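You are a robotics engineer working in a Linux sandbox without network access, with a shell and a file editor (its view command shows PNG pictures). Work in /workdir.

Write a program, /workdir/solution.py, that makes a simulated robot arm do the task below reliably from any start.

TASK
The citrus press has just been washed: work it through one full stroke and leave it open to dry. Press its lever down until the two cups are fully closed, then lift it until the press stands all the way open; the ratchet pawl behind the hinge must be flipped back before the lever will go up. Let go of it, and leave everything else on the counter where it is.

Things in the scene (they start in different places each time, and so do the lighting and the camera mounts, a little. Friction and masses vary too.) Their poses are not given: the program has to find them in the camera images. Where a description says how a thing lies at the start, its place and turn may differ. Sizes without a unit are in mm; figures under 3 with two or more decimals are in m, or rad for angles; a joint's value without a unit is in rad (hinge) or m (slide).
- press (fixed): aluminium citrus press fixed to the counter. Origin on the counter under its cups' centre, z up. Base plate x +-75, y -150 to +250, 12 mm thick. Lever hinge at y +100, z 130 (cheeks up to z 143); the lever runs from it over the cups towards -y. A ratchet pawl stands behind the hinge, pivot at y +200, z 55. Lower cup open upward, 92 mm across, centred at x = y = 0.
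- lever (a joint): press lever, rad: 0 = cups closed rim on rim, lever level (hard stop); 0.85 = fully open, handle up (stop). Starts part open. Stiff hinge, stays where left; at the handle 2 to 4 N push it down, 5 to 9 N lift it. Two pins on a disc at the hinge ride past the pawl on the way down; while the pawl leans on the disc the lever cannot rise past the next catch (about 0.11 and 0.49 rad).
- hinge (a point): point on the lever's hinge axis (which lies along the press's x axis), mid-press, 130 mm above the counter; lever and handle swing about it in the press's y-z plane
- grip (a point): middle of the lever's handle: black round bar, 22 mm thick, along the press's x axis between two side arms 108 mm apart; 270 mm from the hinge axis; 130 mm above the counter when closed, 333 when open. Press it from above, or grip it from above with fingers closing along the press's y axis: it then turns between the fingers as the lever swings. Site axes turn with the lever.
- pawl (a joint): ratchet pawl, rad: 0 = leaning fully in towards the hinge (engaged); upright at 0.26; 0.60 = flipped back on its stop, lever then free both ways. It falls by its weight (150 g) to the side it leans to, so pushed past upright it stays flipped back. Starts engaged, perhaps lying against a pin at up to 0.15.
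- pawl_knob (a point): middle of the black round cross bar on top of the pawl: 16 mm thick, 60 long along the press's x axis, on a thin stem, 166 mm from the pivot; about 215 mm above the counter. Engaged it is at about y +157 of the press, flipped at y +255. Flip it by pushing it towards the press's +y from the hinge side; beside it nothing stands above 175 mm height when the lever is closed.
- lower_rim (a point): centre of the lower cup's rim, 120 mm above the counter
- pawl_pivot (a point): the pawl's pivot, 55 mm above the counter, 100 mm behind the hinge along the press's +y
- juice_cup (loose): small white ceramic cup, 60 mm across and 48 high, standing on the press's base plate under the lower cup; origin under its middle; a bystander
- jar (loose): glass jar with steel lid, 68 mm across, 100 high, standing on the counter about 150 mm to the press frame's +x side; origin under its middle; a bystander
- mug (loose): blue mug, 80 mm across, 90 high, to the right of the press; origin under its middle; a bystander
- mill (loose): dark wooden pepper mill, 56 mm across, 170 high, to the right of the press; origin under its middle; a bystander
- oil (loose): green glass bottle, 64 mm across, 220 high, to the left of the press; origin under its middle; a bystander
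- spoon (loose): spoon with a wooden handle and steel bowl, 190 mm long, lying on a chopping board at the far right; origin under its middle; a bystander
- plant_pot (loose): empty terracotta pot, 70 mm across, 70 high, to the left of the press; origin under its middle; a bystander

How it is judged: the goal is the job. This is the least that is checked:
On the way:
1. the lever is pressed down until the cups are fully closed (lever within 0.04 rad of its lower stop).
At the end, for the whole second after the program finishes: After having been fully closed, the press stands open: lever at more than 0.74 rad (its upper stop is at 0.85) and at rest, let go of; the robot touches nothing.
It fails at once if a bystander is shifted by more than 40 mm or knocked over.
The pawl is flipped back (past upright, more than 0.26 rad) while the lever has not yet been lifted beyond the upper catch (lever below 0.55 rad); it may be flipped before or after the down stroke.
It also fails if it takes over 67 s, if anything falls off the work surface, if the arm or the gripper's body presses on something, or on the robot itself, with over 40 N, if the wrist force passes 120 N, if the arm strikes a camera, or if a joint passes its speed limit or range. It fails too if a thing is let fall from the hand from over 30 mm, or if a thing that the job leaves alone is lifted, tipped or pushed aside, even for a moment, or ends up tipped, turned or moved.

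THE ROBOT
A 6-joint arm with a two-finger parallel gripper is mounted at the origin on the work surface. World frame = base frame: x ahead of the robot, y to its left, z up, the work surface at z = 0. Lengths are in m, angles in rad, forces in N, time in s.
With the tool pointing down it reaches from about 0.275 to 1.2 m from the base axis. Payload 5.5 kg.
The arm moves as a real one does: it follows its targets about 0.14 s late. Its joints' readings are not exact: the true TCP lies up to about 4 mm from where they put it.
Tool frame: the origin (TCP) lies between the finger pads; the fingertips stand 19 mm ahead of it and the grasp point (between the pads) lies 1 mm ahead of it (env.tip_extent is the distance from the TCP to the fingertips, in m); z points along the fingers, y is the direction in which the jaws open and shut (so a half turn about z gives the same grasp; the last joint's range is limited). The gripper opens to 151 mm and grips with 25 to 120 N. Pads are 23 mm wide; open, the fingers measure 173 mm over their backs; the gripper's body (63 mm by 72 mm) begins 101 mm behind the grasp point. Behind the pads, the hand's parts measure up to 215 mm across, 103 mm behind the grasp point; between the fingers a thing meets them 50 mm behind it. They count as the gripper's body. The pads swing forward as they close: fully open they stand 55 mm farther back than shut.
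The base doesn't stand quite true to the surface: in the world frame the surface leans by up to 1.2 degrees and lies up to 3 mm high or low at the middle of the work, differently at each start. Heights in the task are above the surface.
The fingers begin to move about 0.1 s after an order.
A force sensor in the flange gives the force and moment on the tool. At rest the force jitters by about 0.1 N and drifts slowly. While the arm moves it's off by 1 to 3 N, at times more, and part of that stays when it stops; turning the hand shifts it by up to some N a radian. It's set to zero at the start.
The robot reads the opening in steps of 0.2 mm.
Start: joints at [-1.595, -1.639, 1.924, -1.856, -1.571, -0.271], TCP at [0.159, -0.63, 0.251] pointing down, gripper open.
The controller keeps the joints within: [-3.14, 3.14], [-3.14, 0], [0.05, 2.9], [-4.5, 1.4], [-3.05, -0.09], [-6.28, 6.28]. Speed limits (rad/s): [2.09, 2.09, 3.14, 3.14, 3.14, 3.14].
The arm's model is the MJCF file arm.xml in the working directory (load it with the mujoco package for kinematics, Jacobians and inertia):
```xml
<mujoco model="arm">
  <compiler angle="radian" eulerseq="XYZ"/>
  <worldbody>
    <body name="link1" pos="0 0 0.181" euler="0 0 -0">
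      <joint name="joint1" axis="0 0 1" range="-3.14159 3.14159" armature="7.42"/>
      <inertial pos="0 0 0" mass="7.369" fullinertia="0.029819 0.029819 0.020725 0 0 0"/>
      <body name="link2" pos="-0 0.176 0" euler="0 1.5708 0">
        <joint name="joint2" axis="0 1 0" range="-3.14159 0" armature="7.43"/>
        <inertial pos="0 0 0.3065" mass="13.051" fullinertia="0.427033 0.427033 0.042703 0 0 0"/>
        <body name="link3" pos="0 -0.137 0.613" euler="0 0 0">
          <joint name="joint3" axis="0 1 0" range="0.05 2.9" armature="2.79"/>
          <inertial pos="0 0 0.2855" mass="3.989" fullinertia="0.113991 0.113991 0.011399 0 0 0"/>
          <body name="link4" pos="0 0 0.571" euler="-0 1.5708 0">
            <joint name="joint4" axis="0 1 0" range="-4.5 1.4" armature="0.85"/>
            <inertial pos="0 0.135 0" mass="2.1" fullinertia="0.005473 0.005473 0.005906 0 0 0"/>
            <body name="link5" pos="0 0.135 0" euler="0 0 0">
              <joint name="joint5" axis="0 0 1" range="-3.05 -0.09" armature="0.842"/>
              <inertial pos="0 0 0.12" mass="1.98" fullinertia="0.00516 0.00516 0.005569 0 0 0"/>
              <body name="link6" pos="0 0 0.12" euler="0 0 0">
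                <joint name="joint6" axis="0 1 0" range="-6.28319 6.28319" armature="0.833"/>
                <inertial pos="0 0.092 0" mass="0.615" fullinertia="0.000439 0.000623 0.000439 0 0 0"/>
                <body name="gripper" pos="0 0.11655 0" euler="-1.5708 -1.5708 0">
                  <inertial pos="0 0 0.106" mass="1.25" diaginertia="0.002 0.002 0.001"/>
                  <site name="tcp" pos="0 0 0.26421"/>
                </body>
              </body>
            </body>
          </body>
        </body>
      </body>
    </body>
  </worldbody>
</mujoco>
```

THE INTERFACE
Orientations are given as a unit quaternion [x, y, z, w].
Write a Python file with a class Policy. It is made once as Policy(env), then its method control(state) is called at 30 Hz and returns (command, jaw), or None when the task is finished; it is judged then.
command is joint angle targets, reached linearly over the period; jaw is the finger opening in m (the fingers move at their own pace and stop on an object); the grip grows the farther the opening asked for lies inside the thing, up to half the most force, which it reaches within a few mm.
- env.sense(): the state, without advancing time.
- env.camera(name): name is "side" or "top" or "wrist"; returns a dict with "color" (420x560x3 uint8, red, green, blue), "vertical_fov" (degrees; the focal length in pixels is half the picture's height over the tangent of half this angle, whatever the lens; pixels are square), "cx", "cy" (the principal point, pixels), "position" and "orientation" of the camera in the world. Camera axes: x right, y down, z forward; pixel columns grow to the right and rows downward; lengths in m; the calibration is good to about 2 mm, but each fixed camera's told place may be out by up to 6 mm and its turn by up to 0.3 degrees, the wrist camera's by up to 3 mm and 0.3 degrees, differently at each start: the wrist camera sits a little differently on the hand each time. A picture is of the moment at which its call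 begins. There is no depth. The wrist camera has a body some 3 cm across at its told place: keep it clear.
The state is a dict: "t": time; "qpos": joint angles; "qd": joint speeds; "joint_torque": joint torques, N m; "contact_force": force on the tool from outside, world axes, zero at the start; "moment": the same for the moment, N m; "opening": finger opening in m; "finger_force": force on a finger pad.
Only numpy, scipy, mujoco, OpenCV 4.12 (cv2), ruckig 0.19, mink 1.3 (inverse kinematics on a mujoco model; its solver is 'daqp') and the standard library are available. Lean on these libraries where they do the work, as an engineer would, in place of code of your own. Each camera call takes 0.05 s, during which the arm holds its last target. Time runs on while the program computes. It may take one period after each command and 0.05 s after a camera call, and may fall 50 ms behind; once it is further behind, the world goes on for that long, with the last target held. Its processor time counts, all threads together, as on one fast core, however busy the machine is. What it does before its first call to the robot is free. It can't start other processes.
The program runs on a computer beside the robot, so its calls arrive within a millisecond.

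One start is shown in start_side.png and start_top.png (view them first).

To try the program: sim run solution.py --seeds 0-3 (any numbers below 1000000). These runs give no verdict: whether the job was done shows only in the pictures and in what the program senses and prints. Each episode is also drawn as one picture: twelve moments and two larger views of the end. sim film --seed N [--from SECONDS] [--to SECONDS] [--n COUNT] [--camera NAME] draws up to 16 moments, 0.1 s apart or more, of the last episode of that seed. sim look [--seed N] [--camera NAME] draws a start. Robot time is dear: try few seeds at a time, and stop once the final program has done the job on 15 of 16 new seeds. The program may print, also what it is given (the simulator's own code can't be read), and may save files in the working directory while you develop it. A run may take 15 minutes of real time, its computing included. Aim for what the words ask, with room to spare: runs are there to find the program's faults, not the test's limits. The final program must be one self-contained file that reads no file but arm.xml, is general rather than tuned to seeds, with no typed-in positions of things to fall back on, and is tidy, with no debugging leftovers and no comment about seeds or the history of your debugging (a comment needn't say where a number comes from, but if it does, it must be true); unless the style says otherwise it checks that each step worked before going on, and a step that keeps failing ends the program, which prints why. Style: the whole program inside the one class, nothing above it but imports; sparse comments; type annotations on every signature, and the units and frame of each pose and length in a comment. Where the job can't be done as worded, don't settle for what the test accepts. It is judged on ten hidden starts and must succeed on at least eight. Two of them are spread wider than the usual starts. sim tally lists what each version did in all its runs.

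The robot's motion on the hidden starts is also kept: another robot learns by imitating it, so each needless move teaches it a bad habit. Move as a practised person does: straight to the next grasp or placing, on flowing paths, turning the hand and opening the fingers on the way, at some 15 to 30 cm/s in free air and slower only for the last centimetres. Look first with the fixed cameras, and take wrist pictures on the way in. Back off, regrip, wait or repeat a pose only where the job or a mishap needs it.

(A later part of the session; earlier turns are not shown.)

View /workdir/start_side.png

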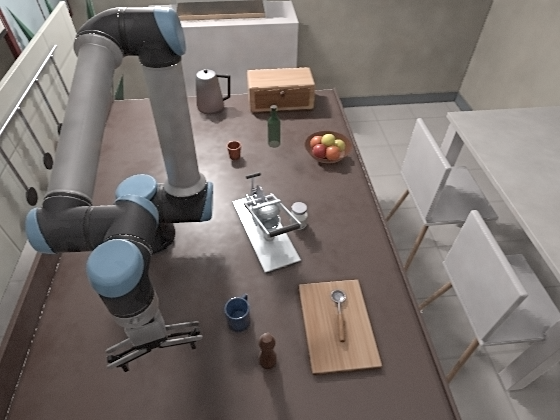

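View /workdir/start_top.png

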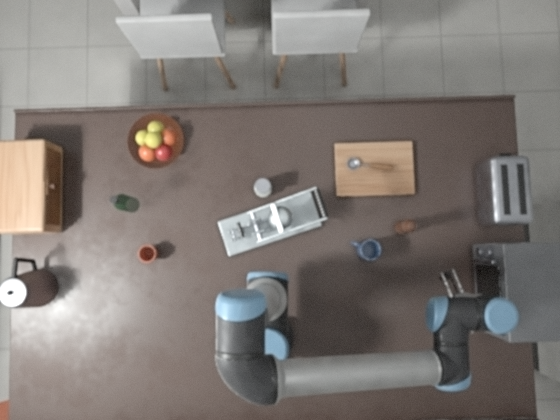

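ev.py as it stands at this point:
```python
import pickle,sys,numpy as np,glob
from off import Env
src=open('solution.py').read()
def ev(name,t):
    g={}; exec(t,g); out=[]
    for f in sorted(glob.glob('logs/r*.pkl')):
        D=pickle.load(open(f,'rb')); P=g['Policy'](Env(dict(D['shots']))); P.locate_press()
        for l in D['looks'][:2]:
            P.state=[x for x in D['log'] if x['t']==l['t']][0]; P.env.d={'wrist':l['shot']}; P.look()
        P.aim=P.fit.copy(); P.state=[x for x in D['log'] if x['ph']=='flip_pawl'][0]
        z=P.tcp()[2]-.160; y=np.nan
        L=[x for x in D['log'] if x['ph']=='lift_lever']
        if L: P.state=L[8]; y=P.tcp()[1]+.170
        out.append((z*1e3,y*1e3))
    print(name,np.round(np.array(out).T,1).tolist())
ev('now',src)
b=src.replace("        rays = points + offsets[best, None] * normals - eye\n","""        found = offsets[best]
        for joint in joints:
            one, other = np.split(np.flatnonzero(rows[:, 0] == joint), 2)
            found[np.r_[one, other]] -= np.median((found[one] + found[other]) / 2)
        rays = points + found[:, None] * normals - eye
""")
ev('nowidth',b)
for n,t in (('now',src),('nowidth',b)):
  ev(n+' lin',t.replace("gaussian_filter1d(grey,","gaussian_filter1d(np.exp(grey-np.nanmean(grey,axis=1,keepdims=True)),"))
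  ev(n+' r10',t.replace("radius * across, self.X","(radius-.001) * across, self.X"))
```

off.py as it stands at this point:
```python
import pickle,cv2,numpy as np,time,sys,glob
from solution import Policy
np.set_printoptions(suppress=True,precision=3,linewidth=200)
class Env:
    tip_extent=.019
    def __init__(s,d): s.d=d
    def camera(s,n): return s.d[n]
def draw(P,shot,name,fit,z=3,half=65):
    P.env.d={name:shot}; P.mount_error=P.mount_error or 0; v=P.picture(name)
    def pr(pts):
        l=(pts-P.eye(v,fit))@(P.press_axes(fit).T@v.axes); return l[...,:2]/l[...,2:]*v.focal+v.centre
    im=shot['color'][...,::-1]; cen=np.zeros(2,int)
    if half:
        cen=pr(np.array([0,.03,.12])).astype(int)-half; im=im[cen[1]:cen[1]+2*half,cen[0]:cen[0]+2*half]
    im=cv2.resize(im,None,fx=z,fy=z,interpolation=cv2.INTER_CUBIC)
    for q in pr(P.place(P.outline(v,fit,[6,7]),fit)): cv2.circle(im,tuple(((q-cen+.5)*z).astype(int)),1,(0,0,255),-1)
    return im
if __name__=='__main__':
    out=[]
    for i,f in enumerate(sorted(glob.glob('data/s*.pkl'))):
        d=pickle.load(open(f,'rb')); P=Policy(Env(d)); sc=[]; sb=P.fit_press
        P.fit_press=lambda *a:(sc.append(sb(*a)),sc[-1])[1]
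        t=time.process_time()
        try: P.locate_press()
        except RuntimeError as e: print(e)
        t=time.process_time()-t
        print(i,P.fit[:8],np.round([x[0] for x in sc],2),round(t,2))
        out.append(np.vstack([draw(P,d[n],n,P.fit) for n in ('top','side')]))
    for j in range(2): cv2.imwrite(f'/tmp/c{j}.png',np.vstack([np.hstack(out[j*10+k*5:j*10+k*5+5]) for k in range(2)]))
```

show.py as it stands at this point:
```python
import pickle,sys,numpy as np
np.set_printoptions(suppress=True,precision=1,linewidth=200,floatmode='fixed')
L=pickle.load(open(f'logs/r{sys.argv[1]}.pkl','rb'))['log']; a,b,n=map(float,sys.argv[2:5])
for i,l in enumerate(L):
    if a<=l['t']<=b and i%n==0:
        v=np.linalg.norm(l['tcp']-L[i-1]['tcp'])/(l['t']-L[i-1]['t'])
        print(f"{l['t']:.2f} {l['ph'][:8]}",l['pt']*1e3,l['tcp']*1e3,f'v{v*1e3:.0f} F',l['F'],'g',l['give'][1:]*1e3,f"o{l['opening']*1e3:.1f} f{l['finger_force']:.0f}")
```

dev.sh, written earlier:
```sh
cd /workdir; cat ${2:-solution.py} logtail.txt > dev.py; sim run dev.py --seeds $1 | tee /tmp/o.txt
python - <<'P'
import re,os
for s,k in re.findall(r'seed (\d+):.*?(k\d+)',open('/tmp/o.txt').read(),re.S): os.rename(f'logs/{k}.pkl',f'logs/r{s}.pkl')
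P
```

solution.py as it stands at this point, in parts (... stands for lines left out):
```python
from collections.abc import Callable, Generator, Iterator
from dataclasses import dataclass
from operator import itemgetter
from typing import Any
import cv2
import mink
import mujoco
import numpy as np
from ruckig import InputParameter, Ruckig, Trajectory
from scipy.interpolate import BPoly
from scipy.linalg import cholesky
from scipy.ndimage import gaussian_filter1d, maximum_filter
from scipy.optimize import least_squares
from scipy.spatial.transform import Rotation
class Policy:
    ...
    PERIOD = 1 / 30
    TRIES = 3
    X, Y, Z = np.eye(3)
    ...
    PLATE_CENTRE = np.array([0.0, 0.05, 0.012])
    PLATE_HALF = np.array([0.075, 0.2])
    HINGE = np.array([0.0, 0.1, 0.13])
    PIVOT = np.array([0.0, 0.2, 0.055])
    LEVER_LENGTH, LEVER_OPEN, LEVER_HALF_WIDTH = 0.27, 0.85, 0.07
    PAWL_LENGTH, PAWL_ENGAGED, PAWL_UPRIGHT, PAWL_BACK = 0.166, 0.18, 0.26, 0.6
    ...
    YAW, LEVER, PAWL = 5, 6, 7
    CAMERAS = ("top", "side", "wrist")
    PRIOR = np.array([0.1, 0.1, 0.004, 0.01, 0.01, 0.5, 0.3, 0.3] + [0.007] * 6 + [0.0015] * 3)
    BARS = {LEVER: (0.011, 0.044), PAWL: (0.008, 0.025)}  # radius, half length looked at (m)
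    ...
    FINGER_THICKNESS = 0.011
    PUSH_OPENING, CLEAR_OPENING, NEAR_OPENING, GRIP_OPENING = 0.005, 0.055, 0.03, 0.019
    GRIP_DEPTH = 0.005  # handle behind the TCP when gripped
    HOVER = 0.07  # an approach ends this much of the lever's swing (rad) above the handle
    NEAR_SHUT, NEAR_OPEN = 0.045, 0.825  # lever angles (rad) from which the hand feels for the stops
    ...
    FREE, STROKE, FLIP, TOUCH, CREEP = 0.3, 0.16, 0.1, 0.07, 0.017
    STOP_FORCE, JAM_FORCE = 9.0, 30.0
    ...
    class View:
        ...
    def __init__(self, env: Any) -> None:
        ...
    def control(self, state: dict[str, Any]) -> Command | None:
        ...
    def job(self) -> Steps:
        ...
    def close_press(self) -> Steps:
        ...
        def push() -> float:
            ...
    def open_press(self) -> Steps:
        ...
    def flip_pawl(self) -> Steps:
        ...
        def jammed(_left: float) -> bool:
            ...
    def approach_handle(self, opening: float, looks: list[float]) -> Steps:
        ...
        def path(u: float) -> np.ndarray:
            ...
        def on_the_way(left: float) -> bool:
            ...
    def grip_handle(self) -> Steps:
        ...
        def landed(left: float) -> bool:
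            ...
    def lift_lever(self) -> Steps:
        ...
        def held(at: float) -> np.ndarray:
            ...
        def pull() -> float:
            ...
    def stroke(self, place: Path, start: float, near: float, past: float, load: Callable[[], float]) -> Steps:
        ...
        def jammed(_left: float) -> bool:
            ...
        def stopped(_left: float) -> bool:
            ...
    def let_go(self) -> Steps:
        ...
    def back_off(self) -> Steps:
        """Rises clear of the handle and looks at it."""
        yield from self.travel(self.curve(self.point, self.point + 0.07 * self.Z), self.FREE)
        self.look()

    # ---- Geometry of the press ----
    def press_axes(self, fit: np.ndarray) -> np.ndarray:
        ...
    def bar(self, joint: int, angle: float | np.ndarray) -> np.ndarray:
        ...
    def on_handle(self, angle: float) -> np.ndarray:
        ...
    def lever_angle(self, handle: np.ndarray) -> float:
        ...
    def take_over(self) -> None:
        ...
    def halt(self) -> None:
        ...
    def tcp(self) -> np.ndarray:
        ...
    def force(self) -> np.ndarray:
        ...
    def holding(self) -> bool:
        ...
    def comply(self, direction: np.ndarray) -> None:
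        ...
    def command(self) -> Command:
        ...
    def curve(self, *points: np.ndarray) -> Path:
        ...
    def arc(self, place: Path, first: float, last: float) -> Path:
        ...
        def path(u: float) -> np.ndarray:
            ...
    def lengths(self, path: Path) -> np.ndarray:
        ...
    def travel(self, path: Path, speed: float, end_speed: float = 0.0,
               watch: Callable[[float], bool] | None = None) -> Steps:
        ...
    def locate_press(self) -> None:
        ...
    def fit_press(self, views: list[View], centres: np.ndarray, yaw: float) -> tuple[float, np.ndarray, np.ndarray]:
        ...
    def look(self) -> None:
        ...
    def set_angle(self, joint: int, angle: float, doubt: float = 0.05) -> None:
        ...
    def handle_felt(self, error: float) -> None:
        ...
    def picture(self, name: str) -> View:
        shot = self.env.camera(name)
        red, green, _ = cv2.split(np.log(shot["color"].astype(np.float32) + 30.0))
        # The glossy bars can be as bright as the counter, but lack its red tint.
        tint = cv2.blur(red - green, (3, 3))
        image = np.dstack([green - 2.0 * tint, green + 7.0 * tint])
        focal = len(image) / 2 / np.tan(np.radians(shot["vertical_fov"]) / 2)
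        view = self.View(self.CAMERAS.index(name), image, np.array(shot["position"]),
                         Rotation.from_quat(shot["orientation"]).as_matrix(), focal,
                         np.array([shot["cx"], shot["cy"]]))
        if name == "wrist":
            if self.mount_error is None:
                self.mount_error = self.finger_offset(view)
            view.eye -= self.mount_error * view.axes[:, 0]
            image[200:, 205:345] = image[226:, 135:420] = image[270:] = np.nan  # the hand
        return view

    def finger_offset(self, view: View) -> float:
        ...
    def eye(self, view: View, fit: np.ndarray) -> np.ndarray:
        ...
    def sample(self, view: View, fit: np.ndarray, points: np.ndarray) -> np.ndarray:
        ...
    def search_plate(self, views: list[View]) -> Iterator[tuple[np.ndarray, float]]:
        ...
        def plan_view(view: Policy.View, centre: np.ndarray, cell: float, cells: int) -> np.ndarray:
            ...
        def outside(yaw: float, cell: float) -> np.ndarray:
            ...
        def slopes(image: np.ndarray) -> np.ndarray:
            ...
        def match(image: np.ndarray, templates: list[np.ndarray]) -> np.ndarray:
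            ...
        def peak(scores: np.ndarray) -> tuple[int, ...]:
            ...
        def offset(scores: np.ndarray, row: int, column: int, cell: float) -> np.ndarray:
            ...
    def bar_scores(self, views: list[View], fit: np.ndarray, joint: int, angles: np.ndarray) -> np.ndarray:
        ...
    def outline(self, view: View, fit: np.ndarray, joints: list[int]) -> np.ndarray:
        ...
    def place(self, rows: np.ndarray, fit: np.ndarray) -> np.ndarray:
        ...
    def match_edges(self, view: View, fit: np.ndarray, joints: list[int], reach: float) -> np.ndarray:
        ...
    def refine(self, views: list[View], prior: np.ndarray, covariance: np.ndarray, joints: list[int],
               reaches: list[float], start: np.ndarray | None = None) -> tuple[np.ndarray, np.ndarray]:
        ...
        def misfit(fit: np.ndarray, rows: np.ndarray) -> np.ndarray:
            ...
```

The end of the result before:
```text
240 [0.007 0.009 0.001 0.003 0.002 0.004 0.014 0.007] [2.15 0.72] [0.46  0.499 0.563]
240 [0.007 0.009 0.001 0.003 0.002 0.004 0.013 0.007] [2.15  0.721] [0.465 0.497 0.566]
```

```bash
cd /workdir; rm -f logs/r18.pkl; python - <<'E'
t=open('solution.py').read()
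t=t.replace("self.FREE)\n        self.look()\n","self.FREE)\n        self.look()\n        self.halt()\n")
t=t.replace("# The glossy bars can be as bright as the counter, but lack its red tint.","# Plate and glossy bars can be as bright as the counter, but lack its red tint.")
open('solution.py','w').write(t)
m=open('mishap.py').read(); open('mishap.py','w').write(t+'\n\n'+m[m.index('Good = Policy'):])
e=open('ev.py').read(); open('ev.py','w').write(e[:e.index("b=src")]+"ev('notint',open('/tmp/keep.py').read())\n")
E
python ev.py; bash dev.sh 18 mishap.py | cut -c1-170
```

```text
now [[6.0, 0.7, -2.7, 1.5, 3.9, 0.4], [nan, 0.8, 0.1, 0.7, 0.5, 0.4]]
notint [[6.2, 0.9, -2.6, 1.5, 3.9, 0.5], [nan, 0.7, -0.0, 0.6, 0.4, 0.3]]
seed 18: ran (36.86 s, 0.06 s of it while the program computed)
  peaks (forces smoothed over 0.04 s; joint_speed as a share of its limit): {'wrist_N': 52.29, 'joint_speed': 0.3}
  printed:
    look 2.19 [ 0.579 -0.02   0.002  0.005 -0.007 -0.672  0.695 -0.006] -> [ 0.58  -0.026  0.001  0.007 -0.008 -0.674  0.702 -0.001] [0.9, 0.0] 0.056
    look 2.58 [ 0.58  -0.026  0.001  0.007 -0.008 -0.674  0.702 -0.001] -> [ 0.58  -0.025 -0.001  0.005 -0.005 -0.676  0.704  0.002] [0.91, 0.0] 0.039
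    moved 8.79 6 0.66 [-0.3  0.8  1.2]
    moved 8.79 7 0.02 [-0.3  0.8  1.2]
    look 8.79 [ 0.58  -0.025 -0.001  0.005 -0.005 -0.676  0.704  0.002] -> [ 0.58  -0.026  0.001  0.004 -0.009 -0.677  0.695  0.023] [0.94, 0.96] 0.054
    close_press: the lever's stop was not felt.
    moved 8.79 6 0.67 [-0.3  0.8  1.2]
    moved 8.79 7 0.01 [-0.3  0.8  1.2]
    look 8.79 [ 0.58  -0.026  0.001  0.004 -0.009 -0.677  0.695  0.023] -> [ 0.58  -0.026  0.002  0.003 -0.011 -0.678  0.697  0.015] [0.93, 0.98] 0.092
    moved 9.49 6 0.72 [-0.9  1.2  5. ]
    moved 9.49 7 0.01 [-0.9  1.2  5. ]
    look 9.49 [ 0.58  -0.026  0.002  0.003 -0.011 -0.678  0.697  0.015] -> [ 0.58  -0.026  0.002  0.003 -0.013 -0.678  0.7    0.018] [0.84, 0.91] 0.091
    moved 12.14 6 0.0 [-1.6  4.1 12.4]
    felt 2.3 mount 1.6
    moved 14.74 7 0.6 [-0.2 -0.  -0.3]
    moved 15.54 6 0.01 [-0.2  0.9  0.4]
    look 15.54 [ 0.58  -0.026  0.003  0.    -0.012 -0.678  0.     0.6  ] -> [ 0.58  -0.026  0.003 -0.001 -0.013 -0.678  0.035  0.6  ] [0.75, 0.43] 0.078
    look 16.23 [ 0.58  -0.026  0.003 -0.001 -0.013 -0.678  0.035  0.6  ] -> [ 0.58  -0.027  0.004  0.001 -0.018 -0.678  0.034  0.6  ] [0.88, 0.0] 0.053
    moved 18.34 6 0.184 [ 16.5 -21.6 -37. ]
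    look 19.34 [ 0.58  -0.027  0.004  0.001 -0.018 -0.678  0.184  0.6  ] -> [ 0.579 -0.027  0.004  0.001 -0.018 -0.678  0.173  0.6  ] [0.7, 0.0] 0.039
    open_press: the lever stuck at 0.18 rad.
    moved 21.82 7 0.6 [-0.   1.5  2.3]
    moved 22.59 7 0.01 [0.5 1.4 2.5]
    look 22.59 [ 0.579 -0.027  0.004  0.001 -0.018 -0.678  0.173  0.6  ] -> [ 0.579 -0.027  0.004  0.    -0.019 -0.678  0.173 -0.005] [0.24, 0.51] 0.082
    moved 23.27 7 -0.02 [0.1 0.5 2.3]
    look 23.27 [ 0.579 -0.027  0.004  0.    -0.019 -0.678  0.173 -0.005] -> [ 0.579 -0.027  0.004  0.    -0.021 -0.678  0.179  0.005] [0.93, 0.72] 0.096
    moved 25.12 6 0.216 [ 16.3 -24.7 -34. ]
    look 26.12 [ 0.579 -0.027  0.004  0.    -0.021 -0.678  0.216  0.6  ] -> [ 0.579 -0.027  0.004  0.    -0.021 -0.678  0.177  0.6  ] [0.8, 0.0] 0.077
    open_press: the lever stuck at 0.22 rad.
    moved 28.57 7 0.6 [-0.5  1.7  0.4]
    moved 29.34 7 0.58 [-0.   1.8  1.4]
    look 29.34 [ 0.579 -0.027  0.004  0.    -0.021 -0.678  0.177  0.6  ] -> [ 0.579 -0.027  0.004  0.    -0.022 -0.678  0.177  0.568] [0.01, 0.84] 0.07
    moved 30.02 6 0.07 [0.9 1.3 0.3]
    look 30.02 [ 0.579 -0.027  0.004  0.    -0.022 -0.678  0.177  0.568] -> [ 0.579 -0.027  0.004 -0.    -0.022 -0.678  0.11   0.568] [0.92, 0.04] 0.073
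    moved 34.51 6 0.85 [  9.2 -18.3 -11.1]
    moved 35.51 6 0.83 [0.3 0.8 1.4]
    look 35.51 [ 0.579 -0.027  0.004 -0.    -0.022 -0.678  0.85   0.568] -> [ 0.579 -0.027  0.004 -0.001 -0.022 -0.678  0.85   0.567] [0.92, 0.18] 0.091
    The press was closed fully and now stands open.
    k32050468
seed 18 drawn, picture: /workdir/pics/film_28_18.png
1 run
```

```bash
cd /workdir; cat > pw.py <<'E'
import pickle,glob,numpy as np
from off import *
for f in sorted(glob.glob('logs/r*.pkl')):
    D=pickle.load(open(f,'rb')); P=Policy(Env({})); P.mount_error=0.
    for l in D['looks']:
        if l['f0'][7]==0.6:
            P.env.d={'wrist':l['shot']}; v=[P.picture('wrist')]; A=np.arange(-.02,.63,.01); s=P.bar_scores(v,l['f0'],7,A)
            print(f,round(l['t'],1),'engaged',s[A<.26].max().round(2),A[s[A<.26].argmax()].round(2),'back',s[A>=.26].max().round(2))
E
python pw.py; python - <<'E'
import pickle,cv2,numpy as np
from off import *
D=pickle.load(open('logs/r18.pkl','rb')); P=Policy(Env({}))
cv2.imwrite('/tmp/w.png',np.hstack([draw(P,l['shot'],'wrist',l['f0'],z=1,half=0) for l in D['looks'] if round(l['t']) in(16,23,29)][:3]))
E
```

View /tmp/w.png

```text
logs/r0.pkl 8.3 engaged 0.19 0.15 back 0.99
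logs/r0.pkl 8.9 engaged 0.01 0.0 back 0.0
logs/r0.pkl 12.7 engaged 0.12 0.17 back 0.98
logs/r0.pkl 13.3 engaged 0.01 0.0 back 0.0
logs/r0.pkl 17.1 engaged 0.19 0.15 back 0.99
logs/r0.pkl 17.7 engaged 0.01 -0.02 back 0.0
logs/r1.pkl 7.9 engaged 0.15 0.14 back 0.99
logs/r18.pkl 15.5 engaged 0.43 -0.01 back -0.04
logs/r18.pkl 16.2 engaged 0.0 -0.02 back 0.0
logs/r18.pkl 19.3 engaged 0.0 -0.02 back 0.0
logs/r18.pkl 22.6 engaged 0.52 0.0 back -0.02
logs/r18.pkl 26.1 engaged 0.0 -0.02 back 0.0
logs/r18.pkl 29.3 engaged 0.09 0.07 back 0.81
logs/r2.pkl 8.0 engaged 0.16 0.15 back 0.98
logs/r3.pkl 7.6 engaged 0.12 0.1 back 0.98
logs/r4.pkl 8.1 engaged 0.07 0.1 back 0.99
logs/r6.pkl 8.8 engaged 0.1 0.15 back 0.89
```

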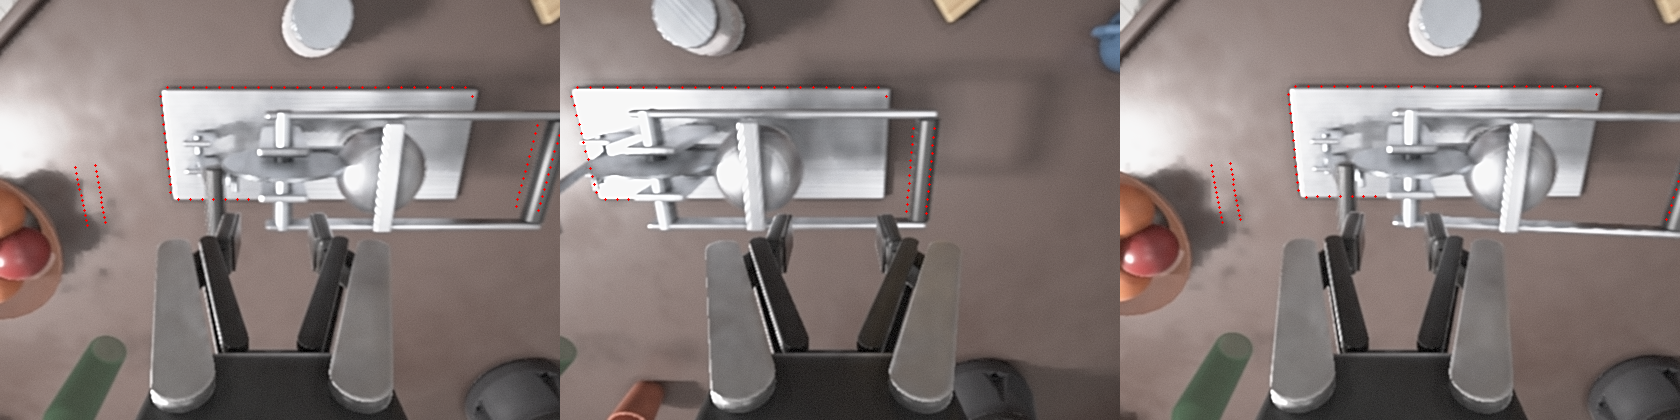

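```bash
cd /workdir; python show.py 18 10 12.7 2;  python show.py 18 17 18.5 2; sim film --seed 18 --from 11.6 --to 13.1 --n 8 --camera wrist
```

View /workdir/pics/part_1_18.png

```text
10.01 stroke [  0.0 -94.1 341.9] [ -0.1 -88.4 352.8] v89 F [0.5 1.1 0.1] g [0.0 0.0] o5.0 f0
10.07 stroke [  0.0 -99.5 336.2] [ -0.0 -89.9 348.1] v74 F [0.2 0.6 0.9] g [0.0 0.0] o5.0 f0
10.14 stroke [   0.0 -106.2  328.7] [ -0.0 -93.0 343.5] v88 F [-0.2  0.6  1.3] g [0.0 0.0] o5.0 f0
10.21 stroke [   0.0 -112.9  320.4] [  0.1 -97.7 338.3] v113 F [-0.0 -0.0  2.9] g [0.0 0.0] o5.0 f1
10.28 stroke [   0.0 -119.4  312.0] [   0.2 -103.5  331.8] v137 F [-1.1  1.8  3.4] g [0.0 0.0] o5.0 f1
10.34 stroke [   0.0 -125.5  303.2] [   0.3 -109.8  324.1] v152 F [-0.4  2.6  3.7] g [0.0 0.0] o5.0 f2
10.41 stroke [   0.0 -131.3  294.3] [   0.3 -116.2  315.9] v158 F [0.6 1.6 3.2] g [0.0 0.0] o5.0 f1
10.47 stroke [   0.0 -136.7  285.1] [   0.3 -122.4  307.3] v159 F [1.2 2.6 2.5] g [0.0 0.0] o5.0 f1
10.54 stroke [   0.0 -141.8  275.7] [   0.4 -128.4  298.5] v159 F [0.8 2.6 3.1] g [0.0 0.0] o5.0 f1
10.61 stroke [   0.0 -146.6  266.2] [   0.4 -134.0  289.4] v160 F [0.5 2.2 3.0] g [0.0 0.0] o5.0 f1
10.68 stroke [   0.0 -150.9  256.4] [   0.4 -139.2  280.2] v160 F [0.7 2.0 3.3] g [0.0 0.0] o5.0 f1
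10.74 stroke [   0.0 -154.9  246.5] [   0.4 -144.1  270.7] v160 F [0.6 1.9 2.9] g [0.0 0.0] o5.0 f1
10.81 stroke [   0.0 -158.5  236.5] [   0.4 -148.7  261.0] v160 F [0.9 2.1 2.8] g [0.0 0.0] o5.0 f1
10.88 stroke [   0.0 -161.7  226.3] [   0.4 -152.8  251.2] v160 F [1.7 2.2 3.8] g [0.0 0.0] o5.0 f1
10.94 stroke [   0.0 -164.6  216.1] [   0.4 -156.6  241.3] v160 F [1.5 2.0 2.5] g [0.0 0.0] o5.0 f1
11.01 stroke [   0.0 -167.0  205.7] [   0.4 -160.0  231.2] v160 F [2.2 2.0 3.0] g [0.0 0.0] o5.0 f1
11.07 stroke [   0.0 -169.0  195.3] [   0.5 -163.0  220.9] v160 F [1.7 2.0 3.1] g [0.0 0.0] o5.0 f1
11.14 stroke [   0.0 -170.5  185.8] [   0.5 -165.6  210.6] v159 F [1.3 2.1 2.8] g [0.0 0.0] o5.0 f1
11.21 stroke [   0.0 -171.3  178.7] [   0.4 -167.8  200.3] v157 F [1.4 1.7 3.3] g [0.0 0.0] o5.0 f1
11.28 stroke [   0.0 -171.8  174.6] [   0.4 -169.5  190.7] v141 F [1.8 1.2 2.6] g [0.0 0.0] o5.0 f1
11.34 stroke [   0.0 -171.9  172.7] [   0.2 -170.6  182.9] v109 F [1.9 1.2 1.9] g [0.0 0.0] o5.0 f1
11.41 stroke [   0.0 -172.0  171.6] [   0.2 -171.3  177.7] v71 F [1.6 1.1 1.9] g [0.0 0.0] o5.0 f1
11.47 stroke [   0.0 -172.1  170.4] [   0.2 -171.6  174.6] v41 F [1.5 2.1 2.4] g [0.0 0.0] o5.0 f1
11.54 stroke [   0.0 -172.2  169.3] [   0.2 -171.8  172.7] v25 F [1.0 2.1 2.7] g [0.0 0.0] o5.0 f1
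11.61 stroke [   0.0 -172.3  168.2] [   0.3 -171.9  171.3] v20 F [1.2 2.2 3.2] g [0.0 0.0] o5.0 f1
11.68 stroke [   0.0 -172.4  167.0] [   0.3 -172.0  170.1] v18 F [0.7 2.2 3.1] g [0.0 0.0] o5.0 f1
11.74 stroke [   0.0 -172.4  165.9] [   0.3 -172.1  169.0] v17 F [0.9 2.7 2.4] g [0.0 0.0] o5.0 f1
11.81 stroke [   0.0 -172.5  164.8] [   0.3 -172.2  167.8] v17 F [1.1 2.4 2.4] g [0.0 0.0] o5.0 f1
11.88 stroke [   0.0 -172.6  163.7] [   0.3 -172.2  166.7] v17 F [0.8 2.5 2.7] g [0.0 0.0] o5.0 f1
11.94 stroke [   0.0 -172.6  162.5] [   0.3 -172.3  165.6] v17 F [1.0 2.1 2.2] g [0.0 0.0] o5.0 f1
12.01 stroke [   0.0 -172.7  161.4] [   0.3 -172.4  164.4] v17 F [1.1 2.3 2.9] g [0.0 0.0] o5.0 f1
12.07 stroke [   0.0 -172.7  160.3] [   0.3 -172.4  163.3] v17 F [1.3 2.6 2.4] g [0.0 0.0] o5.0 f1
12.14 flip_paw [   0.4 -172.7  160.4] [   0.4 -172.7  160.4] v71 F [-1.6  4.1 12.4] g [0.0 0.0] o5.0 f6
12.21 flip_paw [   0.4 -172.7  160.6] [   0.6 -172.6  160.0] v5 F [-10.1   4.2  26.0] g [0.0 0.0] o5.0 f14
12.28 flip_paw [   0.4 -172.7  162.4] [   0.5 -172.5  160.4] v6 F [-5.5  2.3 11.2] g [0.0 0.0] o5.0 f6
12.34 flip_paw [   0.4 -172.5  166.9] [   0.4 -172.5  160.8] v7 F [-1.3  1.2  1.7] g [0.0 0.0] o5.0 f1
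12.41 flip_paw [   0.4 -171.8  174.4] [   0.3 -172.6  162.1] v26 F [-0.3 -0.1 -0.7] g [0.0 0.0] o5.0 f0
12.47 flip_paw [   0.4 -169.7  185.0] [   0.1 -172.5  165.6] v63 F [-0.1 -0.5 -1.1] g [0.0 0.0] o5.0 f0
12.54 flip_paw [   0.4 -165.3  198.1] [   0.1 -171.8  171.9] v106 F [ 0.0 -0.9 -2.1] g [0.0 0.0] o5.0 f0
12.61 flip_paw [   0.3 -157.1  212.8] [   0.1 -170.1  181.1] v152 F [-0.0 -1.0 -1.7] g [0.0 0.0] o5.0 f0
12.68 flip_paw [   0.3 -144.5  227.2] [   0.2 -166.3  192.9] v197 F [-0.2 -1.6 -1.1] g [0.0 0.0] o5.0 f0
17.04 grip_han [   0.0 -170.0  160.1] [   0.1 -170.0  180.5] v93 F [-0.7  0.5  2.9] g [0.0 0.0] o54.9 f0
17.11 grip_han [   0.0 -169.9  150.4] [   0.2 -170.0  173.0] v117 F [0.2 0.9 3.0] g [0.0 0.0] o54.9 f0
17.18 grip_han [   0.0 -169.9  142.3] [   0.2 -170.0  164.1] v137 F [0.2 0.1 2.0] g [0.0 0.0] o54.9 f0
17.24 grip_han [   0.0 -169.9  137.1] [   0.1 -169.9  154.8] v138 F [-0.1  1.0  1.2] g [0.0 0.0] o54.9 f0
17.31 grip_han [   0.0 -169.8  134.7] [  -0.0 -169.9  146.5] v120 F [-0.3 -0.2  0.9] g [0.0 0.0] o46.1 f0
17.38 grip_han [   0.0 -169.8  134.3] [  -0.2 -169.9  140.3] v85 F [-0.0  0.9  0.8] g [0.0 0.0] o35.4 f0
17.44 grip_han [   0.0 -169.8  134.3] [  -0.3 -169.9  136.7] v44 F [ 0.1 -0.0  1.2] g [0.0 0.0] o30.2 f0
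17.51 grip_han [   0.0 -169.8  134.3] [  -0.2 -169.9  135.0] v19 F [-0.1  0.8  1.6] g [0.0 0.0] o30.0 f0
17.57 grip_han [   0.0 -169.8  134.3] [  -0.1 -169.8  134.5] v6 F [-0.4  0.7  1.9] g [0.0 0.0] o27.5 f0
17.64 grip_han [   0.0 -169.8  134.3] [  -0.1 -169.8  134.3] v2 F [-0.3  0.5  2.1] g [0.0 0.0] o24.7 f0
17.71 grip_han [   0.0 -169.9  134.3] [   0.0 -170.0  134.3] v6 F [-2.2 -5.2  5.6] g [-0.0  0.0] o22.2 f3
17.77 stroke [  -0.0 -169.9  134.4] [   0.1 -170.3  134.5] v4 F [-7.0 -5.2 12.6] g [-0.0  0.0] o20.2 f29
17.84 stroke [  -0.1 -169.9  135.6] [   0.1 -170.3  134.6] v1 F [-5.9 -4.9 11.2] g [-0.1  0.0] o20.0 f34
17.91 stroke [  -0.1 -169.7  139.4] [   0.0 -170.3  134.7] v3 F [-1.5 -4.6  4.1] g [-0.1  0.0] o20.0 f33
17.98 stroke [  -0.1 -169.3  146.2] [  -0.1 -170.3  135.5] v16 F [ 5.7 -5.3 -6.2] g [-0.1  0.0] o20.0 f33
18.04 stroke [  -0.0 -168.5  155.6] [  -0.2 -170.3  138.3] v52 F [ 6.8 -6.4 -7.4] g [-0.2  0.0] o20.0 f32
18.11 stroke [   0.0 -167.3  166.0] [  -0.2 -170.1  143.8] v93 F [ 6.1 -8.8 -7.6] g [-0.2  0.0] o20.0 f32
18.18 stroke [   0.1 -165.7  176.6] [  -0.2 -169.6  151.8] v127 F [  5.1 -11.4  -6.9] g [-0.3  0.0] o20.0 f32
18.24 stroke [   0.1 -163.7  187.0] [  -0.2 -168.8  161.3] v147 F [  3.1 -15.8  -5.9] g [-0.5  0.1] o20.0 f32
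18.31 stroke [   0.1 -161.4  197.5] [  -0.2 -167.6  171.3] v151 F [  8.2 -19.3 -22.1] g [-0.6  0.1] o20.0 f30
18.38 let_go [  -0.4 -166.9  176.1] [  -0.6 -166.1  180.7] v142 F [ 24.0 -24.4 -50.9] g [0.0 0.0] o19.7 f28
18.44 let_go [  -0.4 -166.9  176.1] [  -1.0 -166.3  183.2] v27 F [  9.9 -21.2 -36.7] g [0.0 0.0] o19.7 f27
picture: /workdir/pics/part_1_18.png
```

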